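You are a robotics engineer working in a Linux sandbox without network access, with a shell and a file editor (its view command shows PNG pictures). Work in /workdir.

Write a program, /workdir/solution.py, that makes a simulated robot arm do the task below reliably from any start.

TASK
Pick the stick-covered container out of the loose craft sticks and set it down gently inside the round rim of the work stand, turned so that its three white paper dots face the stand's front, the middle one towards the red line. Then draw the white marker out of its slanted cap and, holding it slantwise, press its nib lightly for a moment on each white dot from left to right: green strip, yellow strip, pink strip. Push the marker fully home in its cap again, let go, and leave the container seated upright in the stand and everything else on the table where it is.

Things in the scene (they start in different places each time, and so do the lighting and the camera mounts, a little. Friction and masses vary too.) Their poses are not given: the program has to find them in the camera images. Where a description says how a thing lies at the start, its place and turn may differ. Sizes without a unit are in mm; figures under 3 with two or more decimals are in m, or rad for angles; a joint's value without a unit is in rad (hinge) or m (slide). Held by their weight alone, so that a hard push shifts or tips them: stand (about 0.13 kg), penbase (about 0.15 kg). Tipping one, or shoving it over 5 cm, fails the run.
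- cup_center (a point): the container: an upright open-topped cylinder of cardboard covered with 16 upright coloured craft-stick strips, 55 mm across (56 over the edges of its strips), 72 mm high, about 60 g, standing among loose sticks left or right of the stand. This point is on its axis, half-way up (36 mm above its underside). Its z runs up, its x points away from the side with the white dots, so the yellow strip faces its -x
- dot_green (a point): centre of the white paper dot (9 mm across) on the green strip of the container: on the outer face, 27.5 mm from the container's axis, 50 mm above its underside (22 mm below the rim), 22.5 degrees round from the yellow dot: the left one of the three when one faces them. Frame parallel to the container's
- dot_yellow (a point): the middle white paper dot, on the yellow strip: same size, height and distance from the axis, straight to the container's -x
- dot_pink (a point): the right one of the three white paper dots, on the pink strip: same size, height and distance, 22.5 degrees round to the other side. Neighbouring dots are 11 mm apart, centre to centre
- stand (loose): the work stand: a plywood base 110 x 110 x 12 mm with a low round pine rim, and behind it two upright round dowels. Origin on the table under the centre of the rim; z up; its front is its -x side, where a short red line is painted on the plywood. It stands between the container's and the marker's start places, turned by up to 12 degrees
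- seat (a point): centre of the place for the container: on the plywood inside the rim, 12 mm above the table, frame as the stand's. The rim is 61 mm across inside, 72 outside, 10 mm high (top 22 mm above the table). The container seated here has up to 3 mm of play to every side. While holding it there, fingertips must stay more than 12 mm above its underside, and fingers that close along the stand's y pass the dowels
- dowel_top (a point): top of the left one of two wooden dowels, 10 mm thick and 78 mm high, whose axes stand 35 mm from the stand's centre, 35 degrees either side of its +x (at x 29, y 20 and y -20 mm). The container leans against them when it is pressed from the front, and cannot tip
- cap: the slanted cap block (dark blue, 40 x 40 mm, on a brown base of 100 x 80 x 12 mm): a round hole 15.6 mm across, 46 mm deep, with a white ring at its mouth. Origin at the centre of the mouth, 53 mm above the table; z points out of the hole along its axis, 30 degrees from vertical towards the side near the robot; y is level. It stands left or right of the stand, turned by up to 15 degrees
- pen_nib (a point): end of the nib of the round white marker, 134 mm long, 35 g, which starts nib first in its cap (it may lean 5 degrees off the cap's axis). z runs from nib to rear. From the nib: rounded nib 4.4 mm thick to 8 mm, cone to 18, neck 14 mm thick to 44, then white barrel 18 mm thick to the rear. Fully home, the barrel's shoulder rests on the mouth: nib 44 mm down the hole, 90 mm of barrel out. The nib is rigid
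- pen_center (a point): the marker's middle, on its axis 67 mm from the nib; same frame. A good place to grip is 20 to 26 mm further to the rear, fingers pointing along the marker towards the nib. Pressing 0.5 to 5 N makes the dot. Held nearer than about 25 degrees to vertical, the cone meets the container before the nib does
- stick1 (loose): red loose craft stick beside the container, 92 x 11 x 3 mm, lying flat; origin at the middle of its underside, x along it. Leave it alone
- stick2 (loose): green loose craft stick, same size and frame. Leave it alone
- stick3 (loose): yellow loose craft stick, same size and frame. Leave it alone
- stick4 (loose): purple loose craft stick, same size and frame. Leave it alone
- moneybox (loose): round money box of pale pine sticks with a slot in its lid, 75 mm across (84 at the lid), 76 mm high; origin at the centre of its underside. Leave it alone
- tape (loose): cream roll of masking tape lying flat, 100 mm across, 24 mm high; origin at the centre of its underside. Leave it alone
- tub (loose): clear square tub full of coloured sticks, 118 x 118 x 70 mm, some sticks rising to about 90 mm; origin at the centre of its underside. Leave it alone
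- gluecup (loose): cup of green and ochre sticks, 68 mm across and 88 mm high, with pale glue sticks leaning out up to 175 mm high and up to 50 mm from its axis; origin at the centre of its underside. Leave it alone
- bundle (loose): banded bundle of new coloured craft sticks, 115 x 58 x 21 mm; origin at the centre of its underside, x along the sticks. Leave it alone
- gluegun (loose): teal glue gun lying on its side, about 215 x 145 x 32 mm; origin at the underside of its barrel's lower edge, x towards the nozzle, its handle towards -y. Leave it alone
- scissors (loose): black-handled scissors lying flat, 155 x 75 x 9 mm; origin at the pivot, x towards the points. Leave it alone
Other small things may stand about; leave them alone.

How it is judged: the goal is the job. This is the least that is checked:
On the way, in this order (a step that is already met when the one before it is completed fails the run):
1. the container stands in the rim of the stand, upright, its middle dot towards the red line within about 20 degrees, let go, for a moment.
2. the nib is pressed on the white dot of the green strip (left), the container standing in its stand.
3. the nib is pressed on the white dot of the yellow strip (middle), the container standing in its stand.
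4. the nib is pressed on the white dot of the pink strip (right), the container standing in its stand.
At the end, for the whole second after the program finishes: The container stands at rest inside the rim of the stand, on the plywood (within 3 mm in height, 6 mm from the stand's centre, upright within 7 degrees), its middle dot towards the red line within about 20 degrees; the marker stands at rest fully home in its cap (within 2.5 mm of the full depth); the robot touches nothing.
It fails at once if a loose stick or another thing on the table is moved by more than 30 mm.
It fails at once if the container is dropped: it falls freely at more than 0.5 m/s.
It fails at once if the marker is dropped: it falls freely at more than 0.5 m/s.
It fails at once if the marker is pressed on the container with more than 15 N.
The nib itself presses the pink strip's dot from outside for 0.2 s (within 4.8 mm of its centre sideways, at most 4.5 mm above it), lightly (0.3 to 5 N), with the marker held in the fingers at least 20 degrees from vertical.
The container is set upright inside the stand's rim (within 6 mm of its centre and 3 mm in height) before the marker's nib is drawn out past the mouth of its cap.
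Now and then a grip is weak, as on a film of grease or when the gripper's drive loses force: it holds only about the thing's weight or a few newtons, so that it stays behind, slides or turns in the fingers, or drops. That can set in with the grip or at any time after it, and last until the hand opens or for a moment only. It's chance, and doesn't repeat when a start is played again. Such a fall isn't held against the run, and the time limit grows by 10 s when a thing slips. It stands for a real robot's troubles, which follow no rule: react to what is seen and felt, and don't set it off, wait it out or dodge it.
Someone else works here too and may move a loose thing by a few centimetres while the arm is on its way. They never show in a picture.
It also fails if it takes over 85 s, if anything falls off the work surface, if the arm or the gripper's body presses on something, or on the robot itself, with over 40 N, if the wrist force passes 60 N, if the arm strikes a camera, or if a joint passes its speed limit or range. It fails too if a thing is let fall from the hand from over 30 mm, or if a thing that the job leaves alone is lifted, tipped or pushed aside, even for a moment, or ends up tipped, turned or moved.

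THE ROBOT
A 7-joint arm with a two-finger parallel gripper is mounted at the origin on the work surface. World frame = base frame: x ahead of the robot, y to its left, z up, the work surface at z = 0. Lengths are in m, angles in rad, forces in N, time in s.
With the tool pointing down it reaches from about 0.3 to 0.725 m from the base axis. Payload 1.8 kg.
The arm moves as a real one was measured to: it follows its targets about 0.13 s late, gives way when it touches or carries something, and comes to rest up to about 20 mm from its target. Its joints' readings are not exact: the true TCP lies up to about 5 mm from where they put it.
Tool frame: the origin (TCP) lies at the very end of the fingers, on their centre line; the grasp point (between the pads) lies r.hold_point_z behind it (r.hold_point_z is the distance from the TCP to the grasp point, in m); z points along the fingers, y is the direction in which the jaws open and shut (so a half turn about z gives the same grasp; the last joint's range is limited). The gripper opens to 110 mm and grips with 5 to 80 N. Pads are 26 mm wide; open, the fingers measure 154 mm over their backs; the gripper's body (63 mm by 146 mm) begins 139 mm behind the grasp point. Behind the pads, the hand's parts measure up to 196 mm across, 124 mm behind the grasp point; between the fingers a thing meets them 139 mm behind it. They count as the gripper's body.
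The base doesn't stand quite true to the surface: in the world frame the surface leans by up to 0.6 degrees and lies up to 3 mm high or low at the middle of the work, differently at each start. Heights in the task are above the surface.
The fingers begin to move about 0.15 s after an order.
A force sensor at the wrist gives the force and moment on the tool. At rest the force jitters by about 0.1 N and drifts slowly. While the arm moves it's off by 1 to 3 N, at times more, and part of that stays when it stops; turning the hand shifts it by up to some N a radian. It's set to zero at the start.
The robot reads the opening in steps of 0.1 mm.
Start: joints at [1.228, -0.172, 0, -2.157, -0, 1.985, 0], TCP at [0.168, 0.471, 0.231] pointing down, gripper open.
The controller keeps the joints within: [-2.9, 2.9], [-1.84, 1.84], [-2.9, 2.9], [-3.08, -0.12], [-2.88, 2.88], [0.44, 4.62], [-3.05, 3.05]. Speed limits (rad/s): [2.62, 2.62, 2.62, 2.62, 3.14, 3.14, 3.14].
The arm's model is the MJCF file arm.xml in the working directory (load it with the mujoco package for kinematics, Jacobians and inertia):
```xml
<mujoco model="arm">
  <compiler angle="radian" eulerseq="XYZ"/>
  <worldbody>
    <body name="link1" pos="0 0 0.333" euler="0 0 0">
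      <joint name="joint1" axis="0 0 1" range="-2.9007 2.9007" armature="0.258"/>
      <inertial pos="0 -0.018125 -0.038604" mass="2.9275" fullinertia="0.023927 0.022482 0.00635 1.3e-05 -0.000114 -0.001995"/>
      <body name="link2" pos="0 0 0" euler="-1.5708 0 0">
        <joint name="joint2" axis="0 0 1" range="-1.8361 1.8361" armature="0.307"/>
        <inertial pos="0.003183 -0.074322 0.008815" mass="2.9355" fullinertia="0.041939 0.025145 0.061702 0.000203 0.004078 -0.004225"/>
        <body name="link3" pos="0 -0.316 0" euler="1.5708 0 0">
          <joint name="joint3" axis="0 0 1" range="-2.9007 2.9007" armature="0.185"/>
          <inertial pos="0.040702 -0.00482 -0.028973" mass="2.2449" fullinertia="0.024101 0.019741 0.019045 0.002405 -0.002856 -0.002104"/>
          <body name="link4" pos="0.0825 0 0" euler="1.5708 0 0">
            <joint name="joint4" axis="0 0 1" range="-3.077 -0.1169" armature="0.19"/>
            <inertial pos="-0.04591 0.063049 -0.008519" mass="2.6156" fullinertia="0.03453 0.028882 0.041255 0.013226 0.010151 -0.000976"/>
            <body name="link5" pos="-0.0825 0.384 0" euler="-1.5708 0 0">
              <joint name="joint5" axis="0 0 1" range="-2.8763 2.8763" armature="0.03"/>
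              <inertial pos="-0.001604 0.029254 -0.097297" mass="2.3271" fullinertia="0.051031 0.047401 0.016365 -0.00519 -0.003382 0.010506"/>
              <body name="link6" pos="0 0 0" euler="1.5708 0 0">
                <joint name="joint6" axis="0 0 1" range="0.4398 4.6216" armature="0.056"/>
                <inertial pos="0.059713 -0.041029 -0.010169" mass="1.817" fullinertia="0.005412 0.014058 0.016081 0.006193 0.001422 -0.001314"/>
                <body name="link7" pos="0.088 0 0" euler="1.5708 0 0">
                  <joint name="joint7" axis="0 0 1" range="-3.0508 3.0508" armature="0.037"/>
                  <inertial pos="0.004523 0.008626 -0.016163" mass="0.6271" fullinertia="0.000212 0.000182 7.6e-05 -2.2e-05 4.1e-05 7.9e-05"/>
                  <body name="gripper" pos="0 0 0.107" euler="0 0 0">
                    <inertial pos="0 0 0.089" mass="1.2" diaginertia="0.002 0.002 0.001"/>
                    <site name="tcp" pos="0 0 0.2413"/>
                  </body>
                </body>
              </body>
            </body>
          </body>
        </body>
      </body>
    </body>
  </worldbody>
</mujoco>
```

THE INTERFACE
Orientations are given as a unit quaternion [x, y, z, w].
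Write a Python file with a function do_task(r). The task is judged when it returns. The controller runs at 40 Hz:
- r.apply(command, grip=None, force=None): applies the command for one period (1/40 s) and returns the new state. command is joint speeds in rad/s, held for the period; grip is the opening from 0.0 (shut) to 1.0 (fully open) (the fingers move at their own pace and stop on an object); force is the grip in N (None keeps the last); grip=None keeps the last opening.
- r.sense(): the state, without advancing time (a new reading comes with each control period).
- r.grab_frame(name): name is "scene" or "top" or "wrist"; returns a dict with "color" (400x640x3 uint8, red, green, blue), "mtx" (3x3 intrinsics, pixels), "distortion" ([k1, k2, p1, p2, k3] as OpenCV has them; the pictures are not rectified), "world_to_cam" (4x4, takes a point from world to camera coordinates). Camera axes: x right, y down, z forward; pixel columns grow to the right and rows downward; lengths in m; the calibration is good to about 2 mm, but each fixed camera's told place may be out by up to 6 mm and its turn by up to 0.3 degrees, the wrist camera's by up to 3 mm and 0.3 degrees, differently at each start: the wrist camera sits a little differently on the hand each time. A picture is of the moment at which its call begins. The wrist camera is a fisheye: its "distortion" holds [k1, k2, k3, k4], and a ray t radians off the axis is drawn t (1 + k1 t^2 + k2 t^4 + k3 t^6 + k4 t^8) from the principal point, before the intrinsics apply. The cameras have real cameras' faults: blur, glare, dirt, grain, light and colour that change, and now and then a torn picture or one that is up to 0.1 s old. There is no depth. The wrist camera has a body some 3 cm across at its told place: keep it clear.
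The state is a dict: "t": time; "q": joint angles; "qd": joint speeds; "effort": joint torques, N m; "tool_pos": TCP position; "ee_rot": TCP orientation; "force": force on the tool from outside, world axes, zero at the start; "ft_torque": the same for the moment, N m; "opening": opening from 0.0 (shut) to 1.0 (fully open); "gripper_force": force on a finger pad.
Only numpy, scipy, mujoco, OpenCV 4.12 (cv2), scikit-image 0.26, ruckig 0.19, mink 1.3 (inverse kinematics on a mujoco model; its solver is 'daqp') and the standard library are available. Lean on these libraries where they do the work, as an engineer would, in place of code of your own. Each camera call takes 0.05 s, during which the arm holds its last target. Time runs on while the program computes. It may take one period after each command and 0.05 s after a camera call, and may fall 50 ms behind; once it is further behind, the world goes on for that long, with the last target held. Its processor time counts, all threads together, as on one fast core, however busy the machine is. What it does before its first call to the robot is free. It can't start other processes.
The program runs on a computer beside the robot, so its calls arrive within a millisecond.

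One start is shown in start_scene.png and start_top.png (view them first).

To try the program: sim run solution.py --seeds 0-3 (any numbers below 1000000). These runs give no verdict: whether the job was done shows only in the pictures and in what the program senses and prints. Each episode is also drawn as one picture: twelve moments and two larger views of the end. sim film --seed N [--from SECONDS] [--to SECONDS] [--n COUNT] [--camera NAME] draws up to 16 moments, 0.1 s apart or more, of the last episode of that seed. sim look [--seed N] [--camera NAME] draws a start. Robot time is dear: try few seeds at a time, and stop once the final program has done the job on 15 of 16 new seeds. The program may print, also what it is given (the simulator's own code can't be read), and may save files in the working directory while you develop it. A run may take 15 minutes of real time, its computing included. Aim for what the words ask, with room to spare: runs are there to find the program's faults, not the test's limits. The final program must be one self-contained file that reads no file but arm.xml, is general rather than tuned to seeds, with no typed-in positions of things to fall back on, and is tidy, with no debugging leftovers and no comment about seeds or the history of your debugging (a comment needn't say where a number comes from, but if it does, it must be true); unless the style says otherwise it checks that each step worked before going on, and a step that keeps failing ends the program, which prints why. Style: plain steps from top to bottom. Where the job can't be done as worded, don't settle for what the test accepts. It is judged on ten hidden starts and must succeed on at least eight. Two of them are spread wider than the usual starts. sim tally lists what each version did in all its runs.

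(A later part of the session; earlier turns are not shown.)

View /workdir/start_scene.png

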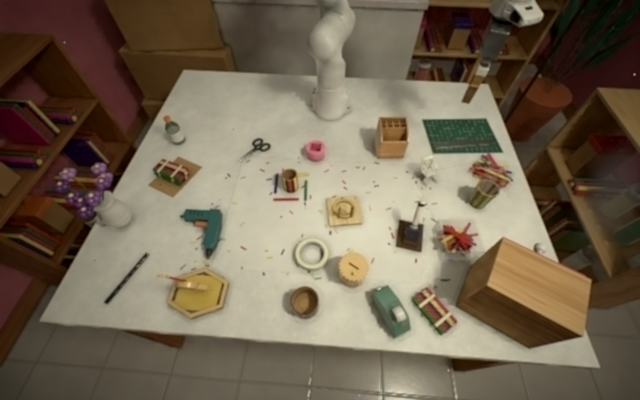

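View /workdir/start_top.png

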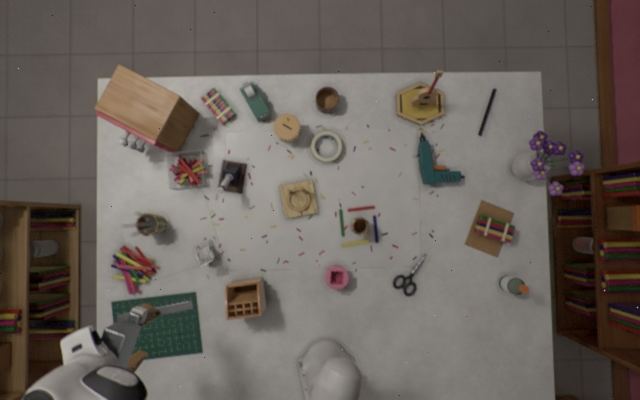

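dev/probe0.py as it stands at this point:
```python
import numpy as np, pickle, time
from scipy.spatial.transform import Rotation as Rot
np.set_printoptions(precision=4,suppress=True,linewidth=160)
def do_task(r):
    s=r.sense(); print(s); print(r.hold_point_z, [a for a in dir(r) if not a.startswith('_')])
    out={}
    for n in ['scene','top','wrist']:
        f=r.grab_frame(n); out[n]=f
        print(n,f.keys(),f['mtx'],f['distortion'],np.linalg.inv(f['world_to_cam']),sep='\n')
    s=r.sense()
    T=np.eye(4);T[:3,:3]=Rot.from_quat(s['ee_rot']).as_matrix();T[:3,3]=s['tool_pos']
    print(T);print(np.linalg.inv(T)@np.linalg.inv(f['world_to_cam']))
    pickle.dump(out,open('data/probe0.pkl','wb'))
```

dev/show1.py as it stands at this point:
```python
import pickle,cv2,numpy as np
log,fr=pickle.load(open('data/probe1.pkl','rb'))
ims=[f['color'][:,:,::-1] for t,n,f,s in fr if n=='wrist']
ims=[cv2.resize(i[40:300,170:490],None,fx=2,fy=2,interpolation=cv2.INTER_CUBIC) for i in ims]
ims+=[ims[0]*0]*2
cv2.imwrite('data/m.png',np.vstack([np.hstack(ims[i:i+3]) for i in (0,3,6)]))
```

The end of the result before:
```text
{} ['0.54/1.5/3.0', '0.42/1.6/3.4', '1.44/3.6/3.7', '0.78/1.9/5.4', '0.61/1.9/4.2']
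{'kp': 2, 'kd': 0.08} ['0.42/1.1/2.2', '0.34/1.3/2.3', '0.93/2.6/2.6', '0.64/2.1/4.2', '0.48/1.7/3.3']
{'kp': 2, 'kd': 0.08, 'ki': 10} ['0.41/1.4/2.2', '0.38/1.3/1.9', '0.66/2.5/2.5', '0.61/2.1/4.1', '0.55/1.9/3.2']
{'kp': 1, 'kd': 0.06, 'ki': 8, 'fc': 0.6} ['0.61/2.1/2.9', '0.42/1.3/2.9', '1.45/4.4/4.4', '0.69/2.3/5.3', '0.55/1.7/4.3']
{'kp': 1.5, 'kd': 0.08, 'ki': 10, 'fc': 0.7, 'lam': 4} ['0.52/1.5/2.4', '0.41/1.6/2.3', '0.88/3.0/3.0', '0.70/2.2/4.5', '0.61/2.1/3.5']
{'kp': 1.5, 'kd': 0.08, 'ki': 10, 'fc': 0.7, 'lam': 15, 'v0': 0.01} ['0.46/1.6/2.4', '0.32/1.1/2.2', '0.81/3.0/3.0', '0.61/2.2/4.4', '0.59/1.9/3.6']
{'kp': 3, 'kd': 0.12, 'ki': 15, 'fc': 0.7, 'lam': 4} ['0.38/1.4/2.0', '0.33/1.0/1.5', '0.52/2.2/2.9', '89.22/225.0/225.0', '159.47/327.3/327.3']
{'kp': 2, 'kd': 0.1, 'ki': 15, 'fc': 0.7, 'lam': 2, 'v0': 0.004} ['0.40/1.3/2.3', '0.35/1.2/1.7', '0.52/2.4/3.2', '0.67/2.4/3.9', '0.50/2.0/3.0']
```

```bash
cd /workdir; cat > dev/vis.py <<'E'
import cv2, numpy as np
from scipy.spatial.transform import Rotation
from scipy import ndimage

class View:
    """One picture with its calibration."""
    def __init__(self, frame, fisheye):
        self.rgb = frame["color"].astype(np.float32)
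        self.mtx = np.asarray(frame["mtx"], float)
        self.distortion = np.asarray(frame["distortion"], float)
        self.to_cam = np.asarray(frame["world_to_cam"], float)
        self.eye = np.linalg.inv(self.to_cam)[:3, 3]
        self.fisheye = fisheye

    def project(self, points):
        c = points @ self.to_cam[:3, :3].T + self.to_cam[:3, 3]
        flat = (c[..., :2] / np.maximum(c[..., 2:], 1e-3)).reshape(-1, 1, 2)
        if self.fisheye:
            px = cv2.fisheye.distortPoints(flat, self.mtx, self.distortion)
        else:
            k1,k2,p1,p2,k3=self.distortion
            x,y=flat[:,0].T; rr=x*x+y*y; f=1+rr*(k1+rr*(k2+rr*k3))
            px=np.c_[x*f+2*p1*x*y+p2*(rr+2*x*x),y*f+p1*(rr+2*y*y)+2*p2*x*y]*np.diag(self.mtx)[:2]+self.mtx[:2,2]
        return px.reshape(points.shape[:-1] + (2,))

    def colour(self, px):
        px = px.astype(np.float32)
        return cv2.remap(self.rgb, px[..., 0], px[..., 1], cv2.INTER_LINEAR, borderMode=cv2.BORDER_REPLICATE)

CELL=0.003
def plan(view, z):
    x,y=np.meshgrid(np.arange(0.25,0.86,CELL),np.arange(-0.56,0.56,CELL),indexing='ij')
    rgb=view.colour(view.project(np.dstack([x,y,np.full_like(x,z)])))
    small=cv2.resize(rgb,None,fx=1/3,fy=1/3,interpolation=cv2.INTER_AREA).astype(np.uint8)
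    table=cv2.resize(cv2.medianBlur(small,27),rgb.shape[1::-1]).astype(np.float32)
    return x,y,cv2.GaussianBlur(rgb,(0,0),0.7)/(table+1)
def tmpl(f,yaw=0):
    g=np.arange(-27,28)*CELL; u,v=np.meshgrid(g,g,indexing='ij')
    return f(u*np.cos(yaw)+v*np.sin(yaw),-u*np.sin(yaw)+v*np.cos(yaw)).astype(np.float32)
def mean(im,f,yaw=0):
    k=tmpl(f,yaw); return cv2.filter2D(im,-1,k/k.sum(),borderType=cv2.BORDER_REPLICATE)
def survey(view):
    x,y,rel=plan(view,0.012)
    R,G,B=cv2.split(rel); lum=rel.mean(2)
    wood=np.clip((np.minimum(R,G*1.15)-B)/(lum+.05)/0.15,0,1)*np.clip((lum-.35)/.15,0,1)
    dark=np.clip((0.85-G)/0.3,0,1)*np.clip(1+(R-G)/0.08,0,1)
    ok=(x>0.36)&(x<0.74)&(abs(y)<0.43)
    out={}
    for name,im,a,b in (('stand',wood,.055,.055),('cap',dark,.05,.04)):
        sc=[];yaws=np.radians(np.arange(-24,25,6))
        for yaw in yaws:
            d=lambda u,v:np.maximum(abs(u)-a,abs(v)-b)
            sc.append(mean(im,lambda u,v:(d(u,v)<-.002)&(d(u,v)>-.016),yaw)-mean(im,lambda u,v:(d(u,v)>.003)&(d(u,v)<.014),yaw))
        sc=np.array(sc)*ok;k,i,j=np.unravel_index(sc.argmax(),sc.shape)
        second=(sc*(np.hypot(x-x[i,j],y-y[i,j])>.07)).max()
        out[name]=(x[i,j],y[i,j],yaws[k],sc.max(),second)
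    x,y,rel2=plan(view,0.072)
    R,G,B=cv2.split(rel2); lum=rel2.mean(2)
    brown=np.clip((0.75-B)/0.3,0,1)*np.clip((R-B)/(lum+.05)/0.2,0,1)*np.clip(1+(R-G)/0.05,0,1)
    solid=np.clip((0.8-rel2.min(2))/0.3,0,1)
    sc=mean(brown,lambda u,v:np.hypot(u,v)<.023)-mean(solid,lambda u,v:abs(np.hypot(u,v)-.042)<.007)
    side=np.sign(out['stand'][1]-out['cap'][1])
    ok2=ok&((y-out['stand'][1])*side>0.06)
    sc=sc*ok2;i,j=np.unravel_index(sc.argmax(),sc.shape)
    out['cup']=(x[i,j],y[i,j],0,sc.max(),(sc*(np.hypot(x-x[i,j],y-y[i,j])>.05)).max())
    return out,(wood,dark,brown)
E
cat > dev/t_top.py <<'E'
import sys;sys.path.insert(0,'dev')
from vis import *;import pickle,glob,time
np.set_printoptions(precision=2,suppress=True)
f=pickle.load(open('data/probe0.pkl','rb'))['top'];tiles=[]
for fn in sorted(glob.glob('data/top/*.png'),key=lambda s:int(s[9:-4])):
    im=cv2.imread(fn);v=View({**f,'color':im[:,:,::-1]},False);t=time.time();o,_=survey(v)
    print(fn[9:-4],*[f'{k} {np.array(a)}' for k,a in o.items()],round(time.time()-t,2))
    for (k,a),c in zip(o.items(),((0,0,255),(255,0,0),(0,255,0))):
        p=v.project(np.array([[a[0],a[1],.072 if k=='cup' else .012]]))[0];cv2.circle(im,tuple(p.round().astype(int)),2,c,-1)
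    im=im[100:280,165:485].copy();cv2.putText(im,fn[9:-4],(3,12),0,.45,(0,0,255));tiles.append(im)
cv2.imwrite('data/m.png',np.vstack([np.hstack(tiles[i:i+6]) for i in range(0,48,6)]))
E
python dev/t_top.py
```

View /workdir/data/m.png

```text
1 stand [0.64 0.04 0.21 0.96 0.33] cap [0.62 0.19 0.   0.86 0.48] cup [ 0.54 -0.15  0.    0.71  0.11] 0.31
2 stand [ 0.53  0.09 -0.21  0.84  0.39] cap [ 0.55  0.21 -0.21  0.82  0.5 ] cup [ 0.52 -0.27  0.    0.71  0.13] 0.31
3 stand [ 0.51 -0.12  0.    0.81  0.47] cap [0.47 0.13 0.   0.89 0.47] cup [ 0.49 -0.28  0.    0.82  0.06] 0.29
4 stand [ 0.51  0.01 -0.1   0.91  0.42] cap [ 0.5  -0.29  0.    0.93  0.5 ] cup [0.63 0.18 0.   0.74 0.57] 0.27
5 stand [ 0.69 -0.06 -0.1   0.95  0.39] cap [ 0.63 -0.21 -0.1   0.85  0.45] cup [0.51 0.25 0.   0.7  0.45] 0.29
6 stand [ 0.52  0.   -0.1   0.88  0.38] cap [ 0.61 -0.24  0.21  0.92  0.58] cup [0.66 0.22 0.   0.75 0.55] 0.29
7 stand [ 0.53 -0.05 -0.1   0.83  0.34] cap [ 0.53  0.17 -0.21  0.89  0.52] cup [ 0.49 -0.19  0.    0.75  0.06] 0.3
8 stand [ 0.57 -0.04  0.1   0.85  0.33] cap [ 0.46 -0.23 -0.1   0.88  0.47] cup [0.6  0.14 0.   0.79 0.34] 0.29
9 stand [0.68 0.01 0.1  0.9  0.38] cap [ 0.6  -0.18 -0.21  0.87  0.47] cup [0.48 0.31 0.   0.7  0.29] 0.31
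10 stand [ 0.54 -0.01 -0.1   0.93  0.33] cap [ 0.45 -0.27  0.    0.89  0.52] cup [0.57 0.13 0.   0.71 0.42] 0.28
11 stand [ 0.64 -0.09 -0.21  0.92  0.4 ] cap [ 0.53 -0.32  0.    0.78  0.54] cup [0.62 0.09 0.   0.66 0.49] 0.28
12 stand [ 0.63  0.04 -0.1   0.92  0.35] cap [0.63 0.23 0.   0.86 0.54] cup [ 0.59 -0.2   0.    0.72  0.14] 0.29
13 stand [ 0.6   0.01 -0.1   0.9   0.42] cap [0.43 0.18 0.21 0.86 0.51] cup [ 0.52 -0.24  0.    0.69  0.04] 0.31
14 stand [ 0.52 -0.    0.1   0.92  0.28] cap [ 0.67 -0.19 -0.21  0.92  0.48] cup [0.57 0.18 0.   0.63 0.47] 0.31
15 stand [ 0.68 -0.04 -0.21  0.94  0.36] cap [ 0.51 -0.26  0.1   0.88  0.48] cup [0.64 0.19 0.   0.66 0.49] 0.23
16 stand [ 0.51  0.05 -0.1   0.9   0.38] cap [ 0.58 -0.12 -0.21  0.83  0.56] cup [0.64 0.23 0.   0.68 0.49] 0.31
17 stand [ 0.65 -0.   -0.1   0.91  0.36] cap [ 0.62 -0.31  0.    0.85  0.58] cup [0.48 0.17 0.   0.67 0.46] 0.29
18 stand [ 0.54  0.01 -0.21  0.96  0.3 ] cap [ 0.58 -0.18  0.1   0.91  0.59] cup [0.59 0.15 0.   0.78 0.52] 0.31
19 stand [ 0.47 -0.03  0.1   0.86  0.31] cap [ 0.52  0.14 -0.21  0.86  0.48] cup [ 0.57 -0.29  0.    0.7   0.02] 0.29
20 stand [ 0.53 -0.06  0.    0.98  0.3 ] cap [ 0.49 -0.26 -0.1   0.91  0.56] cup [0.59 0.25 0.   0.68 0.06] 0.3
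21 stand [ 0.52 -0.   -0.21  0.86  0.32] cap [ 0.6  -0.24  0.1   0.86  0.57] cup [0.51 0.34 0.   0.58 0.37] 0.3
22 stand [0.66 0.06 0.1  0.89 0.33] cap [ 0.58 -0.19 -0.21  0.84  0.54] cup [0.48 0.32 0.   0.76 0.19] 0.29
23 stand [ 0.62  0.04 -0.21  0.92  0.43] cap [ 0.67  0.16 -0.1   0.92  0.53] cup [ 0.52 -0.1   0.    0.68  0.23] 0.31
24 stand [ 0.47 -0.1   0.    0.84  0.38] cap [ 0.49  0.24 -0.1   0.85  0.51] cup [ 0.53 -0.27  0.    0.63  0.11] 0.28
25 stand [0.51 0.06 0.   0.91 0.32] cap [0.64 0.19 0.21 0.86 0.43] cup [ 0.6  -0.12  0.    0.59  0.12] 0.32
26 stand [ 0.49 -0.04  0.    0.93  0.33] cap [ 0.68 -0.19 -0.1   0.89  0.59] cup [0.5  0.13 0.   0.84 0.51] 0.29
27 stand [ 0.51 -0.09  0.    0.83  0.38] cap [ 0.54 -0.33 -0.1   0.82  0.56] cup [0.47 0.24 0.   0.66 0.46] 0.29
28 stand [ 0.49  0.08 -0.21  0.81  0.37] cap [0.61 0.26 0.   0.82 0.58] cup [ 0.62 -0.3   0.    0.62  0.33] 0.31
29 stand [ 0.52 -0.03 -0.1   0.8   0.39] cap [0.59 0.15 0.1  0.85 0.56] cup [ 0.54 -0.21  0.    0.67  0.12] 0.27
30 stand [ 0.5  -0.    0.    0.87  0.3 ] cap [0.51 0.15 0.   0.84 0.47] cup [ 0.63 -0.33  0.    0.61  0.01] 0.26
31 stand [ 0.51 -0.12  0.    0.92  0.34] cap [0.6  0.12 0.21 0.9  0.53] cup [ 0.55 -0.27  0.    0.67  0.2 ] 0.31
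32 stand [ 0.54 -0.09 -0.1   0.82  0.38] cap [ 0.59 -0.26  0.    0.84  0.46] cup [0.5  0.14 0.   0.71 0.26] 0.3
33 stand [ 0.5   0.02 -0.1   0.9   0.35] cap [ 0.71  0.18 -0.31  0.89  0.57] cup [ 0.58 -0.18  0.    0.71  0.07] 0.32
34 stand [ 0.57 -0.09  0.    0.94  0.36] cap [ 0.54 -0.22  0.    0.85  0.49] cup [0.45 0.19 0.   0.73 0.5 ] 0.3
35 stand [ 0.66 -0.1   0.21  0.89  0.36] cap [ 0.48 -0.26 -0.1   0.95  0.43] cup [0.52 0.12 0.   0.74 0.51] 0.3
36 stand [ 0.57  0.04 -0.1   0.92  0.34] cap [ 0.64  0.25 -0.1   0.86  0.6 ] cup [ 0.53 -0.3   0.    0.59  0.18] 0.27
37 stand [ 0.53  0.02 -0.1   0.79  0.4 ] cap [ 0.65 -0.25 -0.1   0.9   0.49] cup [0.43 0.21 0.   0.75 0.46] 0.23
38 stand [ 0.56 -0.07  0.    0.83  0.36] cap [ 0.67 -0.25 -0.21  0.93  0.57] cup [0.67 0.21 0.   0.65 0.5 ] 0.31
39 stand [ 0.63 -0.09 -0.1   0.83  0.28] cap [ 0.52 -0.29  0.1   0.89  0.39] cup [0.61 0.26 0.   0.47 0.44] 0.31
40 stand [ 0.49 -0.07 -0.21  0.84  0.35] cap [ 0.51 -0.24 -0.21  0.86  0.52] cup [0.63 0.11 0.   0.72 0.55] 0.32
41 stand [0.65 0.   0.1  0.92 0.33] cap [ 0.53 -0.17  0.21  0.88  0.53] cup [0.59 0.16 0.   0.75 0.18] 0.27
42 stand [ 0.57 -0.05  0.    0.85  0.38] cap [0.64 0.17 0.21 0.87 0.62] cup [ 0.52 -0.27  0.    0.67  0.23] 0.27
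43 stand [0.65 0.03 0.1  0.92 0.41] cap [0.62 0.17 0.21 0.87 0.53] cup [ 0.56 -0.31  0.    0.71  0.2 ] 0.26
44 stand [0.64 0.02 0.21 0.95 0.37] cap [0.56 0.15 0.   0.86 0.54] cup [ 0.48 -0.25  0.    0.7   0.14] 0.24
45 stand [ 0.68 -0.01  0.    0.94  0.31] cap [0.63 0.19 0.   0.89 0.54] cup [ 0.63 -0.33  0.    0.84  0.06] 0.26
46 stand [0.64 0.06 0.   0.92 0.31] cap [0.53 0.21 0.   0.92 0.56] cup [ 0.49 -0.15  0.    0.7   0.04] 0.24
47 stand [ 0.57 -0.13 -0.1   0.83  0.4 ] cap [ 0.66 -0.29  0.    0.82  0.48] cup [0.49 0.16 0.   0.77 0.44] 0.22
999 stand [0.55 0.08 0.21 0.89 0.32] cap [ 0.63  0.3  -0.1   0.84  0.55] cup [ 0.47 -0.11  0.    0.72  0.1 ] 0.2
```

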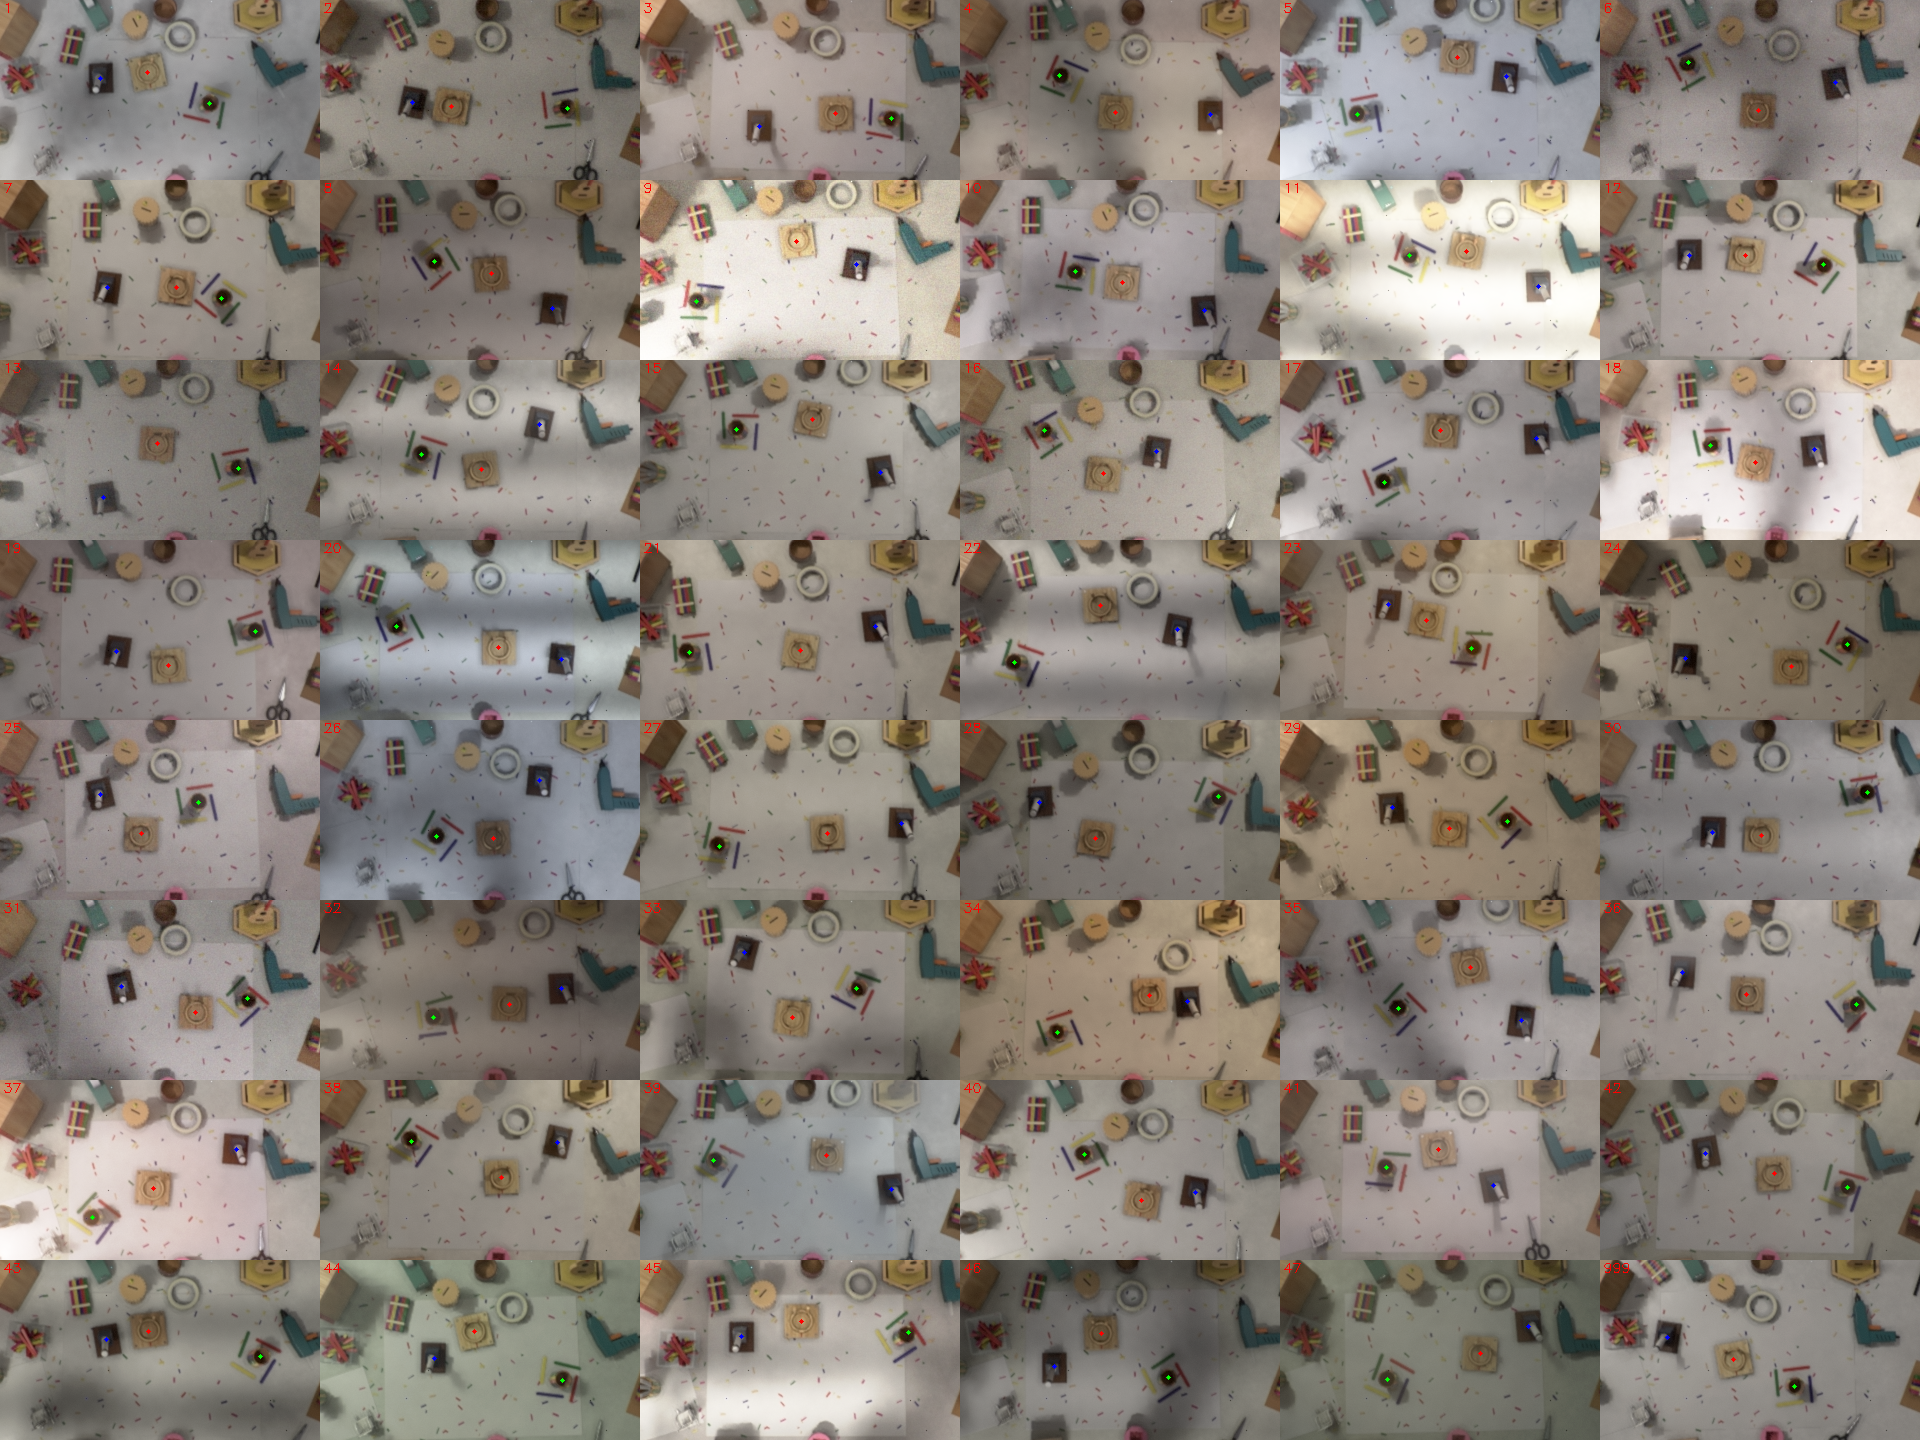

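```bash
cd /workdir; cat > dev/fit.py <<'E'
import cv2, numpy as np
from collections import namedtuple
from scipy.spatial.transform import Rotation
from vis import View

def frame(p, yaw=0.0, tilt=0.0):
    c,s,C,S=np.cos(yaw),np.sin(yaw),np.cos(tilt),np.sin(tilt)
    return np.array([[c*C,-s,-c*S,p[0]],[s*C,c,-s*S,p[1]],[S,0,C,p[2]],[0,0,0,1.]])
def put(T, pts): return pts@T[:3,:3].T+T[:3,3]
def ring(radius,*heights,n=32):
    a=np.arange(n)*2*np.pi/n
    return np.vstack([np.c_[radius*np.cos(a),radius*np.sin(a),np.full(n,z)] for z in heights])
def box(x,y,z): return np.array(np.meshgrid(x,y,z)).reshape(3,-1).T.astype(float)

WARM=lambda c:2*(c[...,0]-c[...,2])
DARK=lambda c:-c.min(-1)
PALE=lambda c:c.min(-1)
Part=namedtuple('Part','corners shade behind weight',defaults=((),1.0))

def stand_parts(p):
    T=frame(p,p[3])
    return [Part(put(T,box([-.055,.055],[-.055,.055],[0,.012])),WARM)]
RI=[0.0245]
def cup_parts(p):
    T=frame(p)
    return [Part(put(T,ring(.0278,0,.072)),DARK),Part(put(T,ring(RI[0],.072)),lambda c:-c[...,0])]
G=dict(bx=0.012,ringr=0.012,b0=0.074,b1=0.082)
def cap_parts(p):
    B=frame(p,p[3]); C=frame(p[:3]+[0,0,.053],p[3],np.radians(30)); P=C@Rotation_T(p[4],p[5])
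    return [Part(put(P,ring(.009,G['b0'],G['b1'],n=16)),DARK),
            Part(put(P,ring(.009,0,.09,n=16)),PALE,(),0.5),
            Part(put(C,ring(G['ringr'],0.0005,n=16)),PALE,(1,)),
            Part(put(B,box([G['bx']-.05,G['bx']+.05],[-.04,.04],[0,.012])),DARK,(1,4),0.5),
            Part(put(C,box([-.02,.02],[-.02,.02],[-.05,0])),None)]
def Rotation_T(a,b):
    T=np.eye(4);T[:3,:3]=Rotation.from_rotvec([a,b,0]).as_matrix();return T

def outline(view, parts, hiders=(), gap=2.0):
    """points along outlines: part, corner indices, blend, normal"""
    def flat(pts):
        c=put(view.to_cam,pts);return (c[:,:2]/np.maximum(c[:,2:],1e-3)).astype(np.float32)
    def covered(corners,f,margin):
        h=cv2.convexHull(flat(corners))[:,0]; e=np.roll(h,-1,0)-h; n=np.c_[e[:,1],-e[:,0]]/(np.hypot(*e.T)[:,None]+1e-12)
        return ((f@n.T-(h*n).sum(1))<margin/view.mtx[0,0]).all(1)
    rows=[];start=0;allc=np.vstack([p.corners for p in parts])
    for k,part in enumerate(parts):
        if part.shade is not None:
            a=cv2.convexHull(flat(part.corners),returnPoints=False)[:,0];b=np.roll(a,-1)
            px=view.project(part.corners);L=np.r_[0,np.cumsum(np.linalg.norm(px[b]-px[a],axis=1))]
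            s=np.arange(gap/2,L[-1],gap);i=np.searchsorted(L,s)-1;u=((s-L[i])/(L[i+1]-L[i]))[:,None];a,b=a[i],b[i]
            X=part.corners[a]*(1-u)+part.corners[b]*u
            t=view.project(X+0.01*(part.corners[b]-part.corners[a]))-view.project(X);t/=np.linalg.norm(t,axis=1,keepdims=True)
            keep=np.ones(len(X),bool);f=flat(X)
            for c in [parts[j].corners for j in part.behind]+list(hiders): keep&=~covered(c,f,1.5)
            W=np.zeros((len(X),len(allc)));W[np.arange(len(X)),start+a]=1-u[:,0];W[np.arange(len(X)),start+b]=u[:,0]
            rows.append((W[keep],np.c_[t[:,1],-t[:,0]][keep],np.full(keep.sum(),k)))
        start+=len(part.corners)
    return [np.concatenate(c) for c in zip(*rows)]
def corners(parts): return np.vstack([p.corners for p in parts])
def contrast(view,parts,which,px,normal,half):
    inner,outer=view.colour(px-half*normal),view.colour(px+half*normal)
    out=np.zeros(px.shape[:2])
    for k,part in enumerate(parts):
        m=which==k
        if m.any(): out[:,m]=part.shade(inner[:,m])-part.shade(outer[:,m])
    return out,(inner+outer).mean(-1)/2+10
def search(view,model,p,reach,step=0.003,hiders=()):
    parts=model(p);W,n,which=outline(view,parts,hiders,gap=4.0);X=W@corners(parts)
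    g=np.arange(-reach,reach+1e-6,step);sh=box(g,g,[0])
    c,l=contrast(view,parts,which,view.project(X+sh[:,None]),n,1.5)
    w=np.array([q.weight for q in parts])[which]
    sc=np.tanh(c/l/0.15)@w/w.sum();p=p.copy();p[:3]+=sh[sc.argmax()];return p,sc.max()
def refine(views,model,p,sigma,prior=None,spans=(4,3,2,2,1.5,1.5),hiders=None,dbg=None):
    p=np.array(p,float);prior=p.copy() if prior is None else prior;sigma=np.asarray(sigma,float);N=len(p);P=len(model(p))
    for span in spans:
        parts=model(p);C=corners(parts);dC=np.array([C]+[corners(model(p+1e-5*e)) for e in np.eye(N)])
        A,b,w,info=[],[],[],[]
        for vi,v in enumerate(views):
            W,n,which=outline(v,parts,hiders[vi] if hiders else ())
            px=v.project(W@dC);J=((px[1:]-px[0])*n).sum(-1).T/1e-5
            offs=np.arange(-span,span+.01,.25)
            c,l=contrast(v,parts,which,px[0]+offs[:,None,None]*n,n,0.75)
            i=(c*np.exp(-.5*(offs/span)**2)[:,None]).argmax(0);k=np.arange(len(i))
            for _ in range(4):
                i=np.clip(i,1,len(offs)-2);i=i+(c[i+1,k]>c[i,k])-((c[i-1,k]>c[i,k])&(c[i+1,k]<=c[i,k]))
            good=(i>0)&(i<len(offs)-1);i=np.clip(i,1,len(offs)-2)
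            d=offs[i]+.25*np.clip(.5*(c[i+1,k]-c[i-1,k])/np.maximum(2*c[i,k]-c[i+1,k]-c[i-1,k],1e-6),-1,1)
            s=np.clip(c[i,k]/l[i,k]/0.15,0,1)*good
            A.append(np.c_[J,np.eye(P)[which]]);b.append(d);w.append(s*np.array([q.weight for q in parts])[which]);info.append((px[0],n,d,s,which))
        A,b,w=np.vstack(A),np.concatenate(b),np.concatenate(w)
        reg=1/np.r_[sigma,np.full(P,0.25)]**2;x=np.zeros(N+P)
        for _ in range(6):
            ww=w/(1+((b-A@x)/(0.25*span))**2)
            H=(A.T*ww)@A+np.diag(reg);x=np.linalg.solve(H,(A.T*ww)@b+reg*np.r_[prior-p,np.zeros(P)])
        p=p+x[:N]
    q=((w>0.2)&(abs(b-A@x)<0.7)).mean()
    if dbg is not None: dbg.update(info=info,swell=x[N:],sd=np.sqrt(np.diag(np.linalg.inv(H)))[:N])
    return p,q
def draw(v,inf,S=5,R=45):
    px,n,d,s,_=inf;c=((px.max(0)+px.min(0))/2).round().astype(int)
    im=cv2.warpAffine(v.rgb[:,:,::-1].copy(),np.array([[S,0,S*(R-c[0])],[0,S,S*(R-c[1])]],float),(2*R*S,2*R*S),flags=cv2.INTER_CUBIC).clip(0,255).astype(np.uint8)
    for a,b,e,f in zip(px,n,d,s):
        cv2.circle(im,tuple(((a-c+R)*S).round().astype(int)),1,(0,255,0),-1)
        if f>.2: cv2.circle(im,tuple(((a+b*e-c+R)*S).round().astype(int)),1,(255,0,255),-1)
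    return im
def sheet(tiles,n,fn='data/m.png'):
    tiles=tiles+[tiles[0]*0]*(-len(tiles)%n);cv2.imwrite(fn,np.vstack([np.hstack(tiles[i:i+n]) for i in range(0,len(tiles),n)]))
E
cat > dev/t_fit.py <<'E'
import sys;sys.path.insert(0,'dev')
from fit import *;import pickle,time
np.set_printoptions(precision=4,suppress=True,linewidth=170)
log,fr=pickle.load(open('data/probe1.pkl','rb'))
V=[View(f,True) for t,n,f,s in fr if n=='wrist'];tiles=[]
for model,p0,sig,idx in ((cup_parts,[.465,-.15,0],[.05,.05,.005],[0,1,2,3]),(stand_parts,[.59,.09,0,-.2],[.05,.05,.005,.3],[0,5,6,7]),(cap_parts,[.565,.25,0,-.2,0,0],[.05,.05,.005,.3,.06,.06],[0,5,7,8])):
    for i in idx:
        t=time.time();p,sc=search(V[i],model,np.array(p0,float),.06);t1=time.time();d={};p,q=refine([V[i]],model,p,sig,dbg=d);print(i,p,round(sc,2),round(q,2),d['swell'],d['sd']*1e3,round(t1-t,3),round(time.time()-t1,3))
    p,q=refine([V[i] for i in idx],model,p,sig,dbg=d);print('all',p,q,d['swell'],d['sd']*1e3)
    tiles+=[draw(V[i],f) for i,f in zip(idx,d['info'])]
sheet(tiles,4)
E
python dev/t_fit.py
```

View /workdir/data/m.png

```text
0 [ 0.4575 -0.1507 -0.0007] 0.96 0.61 [-0.074  -0.0469] [0.6064 2.4381 3.9978] 0.016 0.008
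1 [ 0.4607 -0.1486 -0.0052] 0.66 0.62 [ 0.0588 -0.2946] [1.0549 0.3128 2.9144] 0.021 0.009
2 [ 0.4594 -0.1504 -0.0062] 0.74 0.77 [ 0.0502 -0.2994] [0.2702 0.3031 2.7122] 0.019 0.008
3 [ 0.4628 -0.1517  0.0018] 0.75 0.5 [-0.0286  0.1064] [0.9892 0.3859 2.7565] 0.017 0.007
all [ 0.4594 -0.1502 -0.0022] 0.48842592592592593 [-0.1547 -0.2427] [0.19   0.2149 0.69  ]
0 [ 0.5761  0.095  -0.0009 -0.1899] 0.96 1.0 [-0.0431] [0.8361 0.4385 3.3942 8.46  ] 0.01 0.005
5 [ 0.5766  0.0933 -0.0009 -0.1953] 0.97 1.0 [-0.0229] [0.4865 0.2599 2.4809 5.7033] 0.012 0.006
6 [ 0.5783  0.0924  0.0001 -0.1918] 0.83 0.88 [-0.0118] [0.7827 0.3555 2.5676 7.4146] 0.012 0.006
7 [ 0.5762  0.0941 -0.0019 -0.1916] 0.96 0.99 [-0.0688] [0.6365 0.6447 3.0554 7.4333] 0.011 0.006
all [ 0.577   0.0934 -0.0045 -0.1927] 0.8295454545454546 [0.1619] [0.1643 0.1819 0.6955 3.847 ]
0 [ 0.5545  0.263  -0.0021 -0.2423  0.0303  0.0495] 0.49 0.62 [ 0.0394 -0.0252  0.0134 -0.0722  0.    ] [ 0.9875  2.0059  3.963  19.8047 23.8852 16.685 ] 0.029 0.018
5 [ 0.5554  0.2609 -0.0008 -0.246   0.0411  0.053 ] 0.45 0.49 [ 0.0025 -0.0276 -0.0027  0.0323  0.    ] [ 0.6303  1.5026  3.0963 14.8065 18.9253 13.6409] 0.034 0.019
7 [ 0.5539  0.26   -0.002  -0.247   0.0204  0.0542] 0.55 0.61 [ 0.036  -0.0389  0.0007 -0.067   0.    ] [ 0.7663  1.0791  3.5827 17.0016 16.8465 14.5271] 0.027 0.019
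8 [ 0.5554  0.2581 -0.001  -0.2474  0.0105  0.047 ] 0.6 0.67 [ 0.0051  0.067  -0.0014 -0.0209  0.    ] [ 0.8105  0.4476  3.4874 13.5523 12.9198 20.3408] 0.032 0.02
all [ 0.5546  0.259   0.0021 -0.2486  0.026   0.0456] 0.49072512647554806 [ 0.0166 -0.0029 -0.0187 -0.2237  0.    ] [0.3656 0.3507 0.9485 9.2664 9.3336 8.2647]
```

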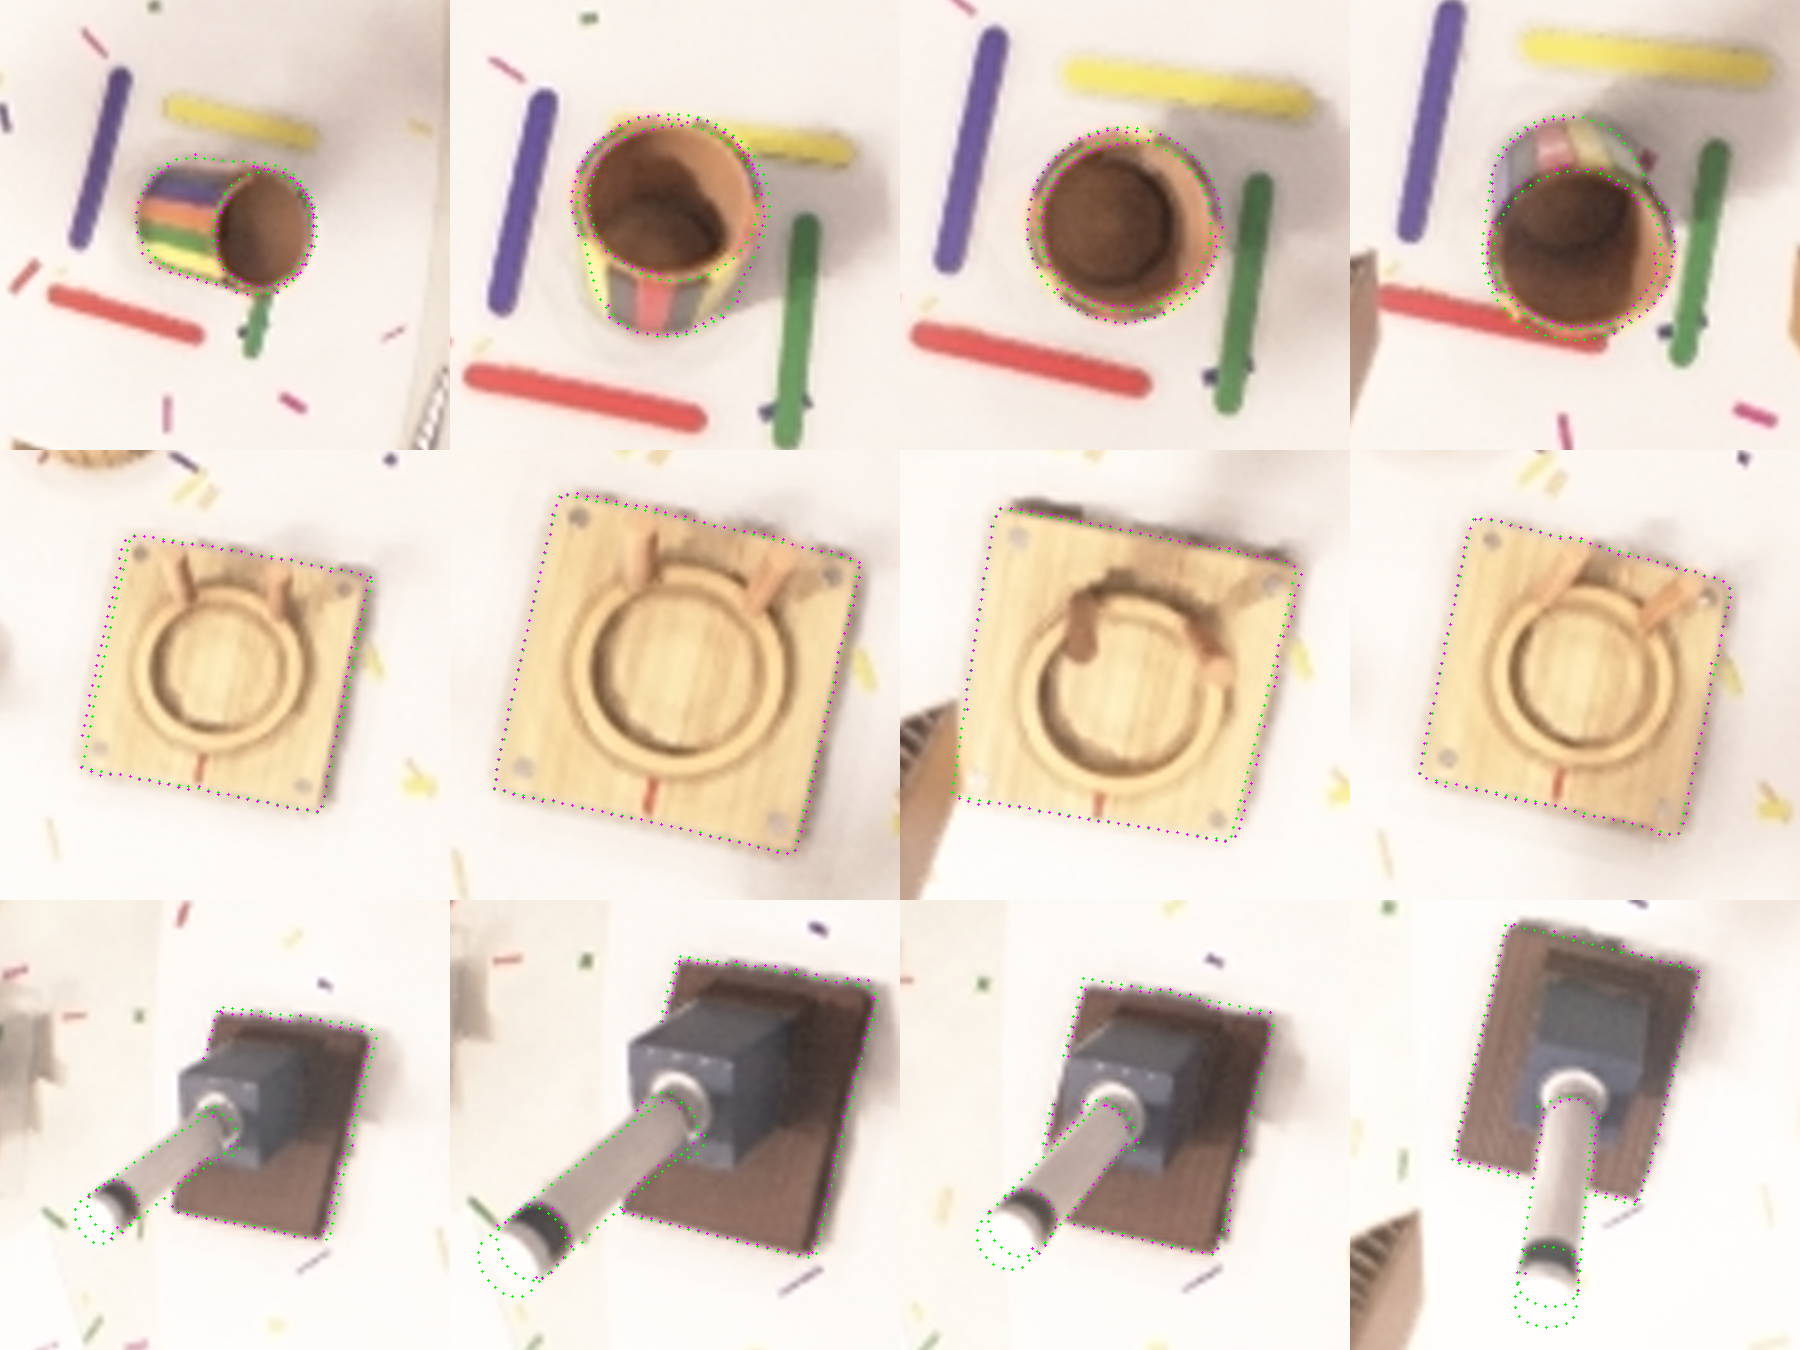

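```bash
cd /workdir; sed -i "s/P=dict(kp=1.0.*/P=dict(kp=2.0,kd=0.07,ki=8.0,fc=0.8,lam=12.0,v0=0.01)/" dev/arm.py
(cat dev/arm.py dev/vis.py; cat <<'E'
import pickle,os
np.set_printoptions(precision=2,suppress=True,linewidth=170)
def do_task(r):
    a=Arm(r);fr=[]
    def snap(n,tag):
        f=r.grab_frame(n); fr.append((tag,n,f,r.sense())); return f
    o,_=survey(View(snap('top','start'),False));snap('scene','start');print(o)
    c=np.array(o['cup'][:2]);pn=np.array(o['cap'][:2]);st=np.array(o['stand'][:2])
    def look(xy,z,tag):
        a.move([max(xy[0]-0.082,0.3),xy[1]-0.015,z,0,0]);a.wait(.3);snap('wrist',tag);print(tag,a.s['t'],(a.s['tool_pos']-a.h[:3])*1e3)
    a.move([0.38,0.25,0.23,0,0])
    look(pn+[0,.12],0.17,'cap');look(pn+[0,-.12],0.17,'cap');look(pn+[0.04,0],0.17,'cap')
    look(c+[0,.13],0.17,'cup');look(c+[-.13,0],0.11,'cup');look(c+[0,0],0.11,'cup');look(c+[.11,0],0.11,'cup');look(c+[0,-.13],0.17,'cup')
    a.move(a.h+[.02,0,0,0,0],0.008);a.wait(.5);a.move(a.h+[0,0,-.02,0,0],0.015);a.wait(.5)
    pickle.dump((a.log,fr,o),open(f'data/probe2_{int(c[0]*1e3)}_{int(c[1]*1e3)}.pkl','wb'))
E
) > dev/probe2.py; sim run dev/probe2.py --seeds 1-3; ls data
```

```text
seed 1: ran (18.86 s, 0.18 s of it while the program computed)
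  peaks (forces smoothed over 0.04 s; joint_speed as a share of its limit): {'wrist_N': 3.1, 'joint_speed': 0.42}
  printed:
    {'stand': (np.float64(0.6370000000000003), np.float64(0.05200000000000049), np.float64(0.20943951023931956), np.float32(0.9442282), np.float32(0.31274456)), 'cap': (np.float64(0.6220000000000003), np.float64(0.20500000000000063), np.float64(0.0), np.float32(0.8454963), np.float32(0.47357088)), 'cup': (np.float64(0.5290000000000002), np.float64(-0.13999999999999968), 0, np.float32(0.71653444), np.float32(0.10723316))}
    cap 2.9833 [-0.08  0.21 -0.22]
    cap 4.5333 [-0.26  0.01  0.12]
    cap 5.8083 [-0.07  0.06 -0.24]
    cup 7.3083 [-0.12 -0.25 -0.4 ]
    cup 8.6083 [-0.14 -0.31  0.13]
    cup 9.9083 [ 0.23  0.32 -0.33]
    cup 11.1583 [-0.14 -0.16 -0.26]
    cup 12.4583 [-0.01 -0.39  0.06]
seed 2: ran (19.04 s, 0.22 s of it while the program computed)
  peaks (forces smoothed over 0.04 s; joint_speed as a share of its limit): {'wrist_N': 3.12, 'joint_speed': 0.38}; upsets: ['stand was moved 19 mm at 3.6 s']
  printed:
    {'stand': (np.float64(0.5320000000000003), np.float64(0.09100000000000052), np.float64(-0.20943951023931956), np.float32(0.7895248), np.float32(0.3977586)), 'cap': (np.float64(0.5440000000000003), np.float64(0.21700000000000064), np.float64(-0.20943951023931956), np.float32(0.8192035), np.float32(0.5030053)), 'cup': (np.float64(0.5260000000000002), np.float64(-0.2629999999999998), 0, np.float32(0.69752705), np.float32(0.24021816))}
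    cap 2.8167 [-0.19 -0.19 -0.5 ]
    cap 4.3667 [-0.22 -0.34  0.07]
    cap 5.6417 [-0.17  0.63 -0.29]
    cup 7.4917 [-0.33 -0.11  0.06]
    cup 8.7917 [-0.75 -0.07 -0.27]
    cup 10.0917 [ 0.42  0.39 -0.22]
    cup 11.3417 [-0.15  0.   -0.23]
    cup 12.6417 [-0.14 -0.16 -0.23]
seed 3: ran (18.57 s, 0.12 s of it while the program computed)
  peaks (forces smoothed over 0.04 s; joint_speed as a share of its limit): {'wrist_N': 3.12, 'joint_speed': 0.32}; upsets: ['stand was moved 25 mm at 3.4 s']
  printed:
    {'stand': (np.float64(0.4900000000000002), np.float64(-0.09499999999999964), np.float64(0.0), np.float32(0.7553072), np.float32(0.5052059)), 'cap': (np.float64(0.44200000000000017), np.float64(0.15100000000000058), np.float64(0.0), np.float32(0.8716865), np.float32(0.4394945)), 'cup': (np.float64(0.4720000000000002), np.float64(-0.2569999999999998), 0, np.float32(0.8159387), np.float32(0.07462141))}
    cap 2.65 [-0.04 -0.05 -0.08]
    cap 4.2 [-0.07 -0.37  0.49]
    cap 5.475 [-0.44  0.56 -0.28]
    cup 7.125 [-0.47 -0.19 -0.16]
    cup 8.425 [-0.4  -0.41  0.18]
    cup 9.625 [ 0.12  0.4  -0.15]
    cup 10.875 [-0.14 -0.17 -0.15]
    cup 12.175 [-0.1   0.09 -0.19]
seed 1 drawn, picture: /workdir/pics/film_5_1.png
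seed 2 drawn, picture: /workdir/pics/film_5_2.png
seed 3 drawn, picture: /workdir/pics/film_5_3.png
3 run
m.png
m2.png
probe0.pkl
probe1.pkl
probe2_472_-256.pkl
probe2_526_-262.pkl
probe2_529_-139.pkl
top
```

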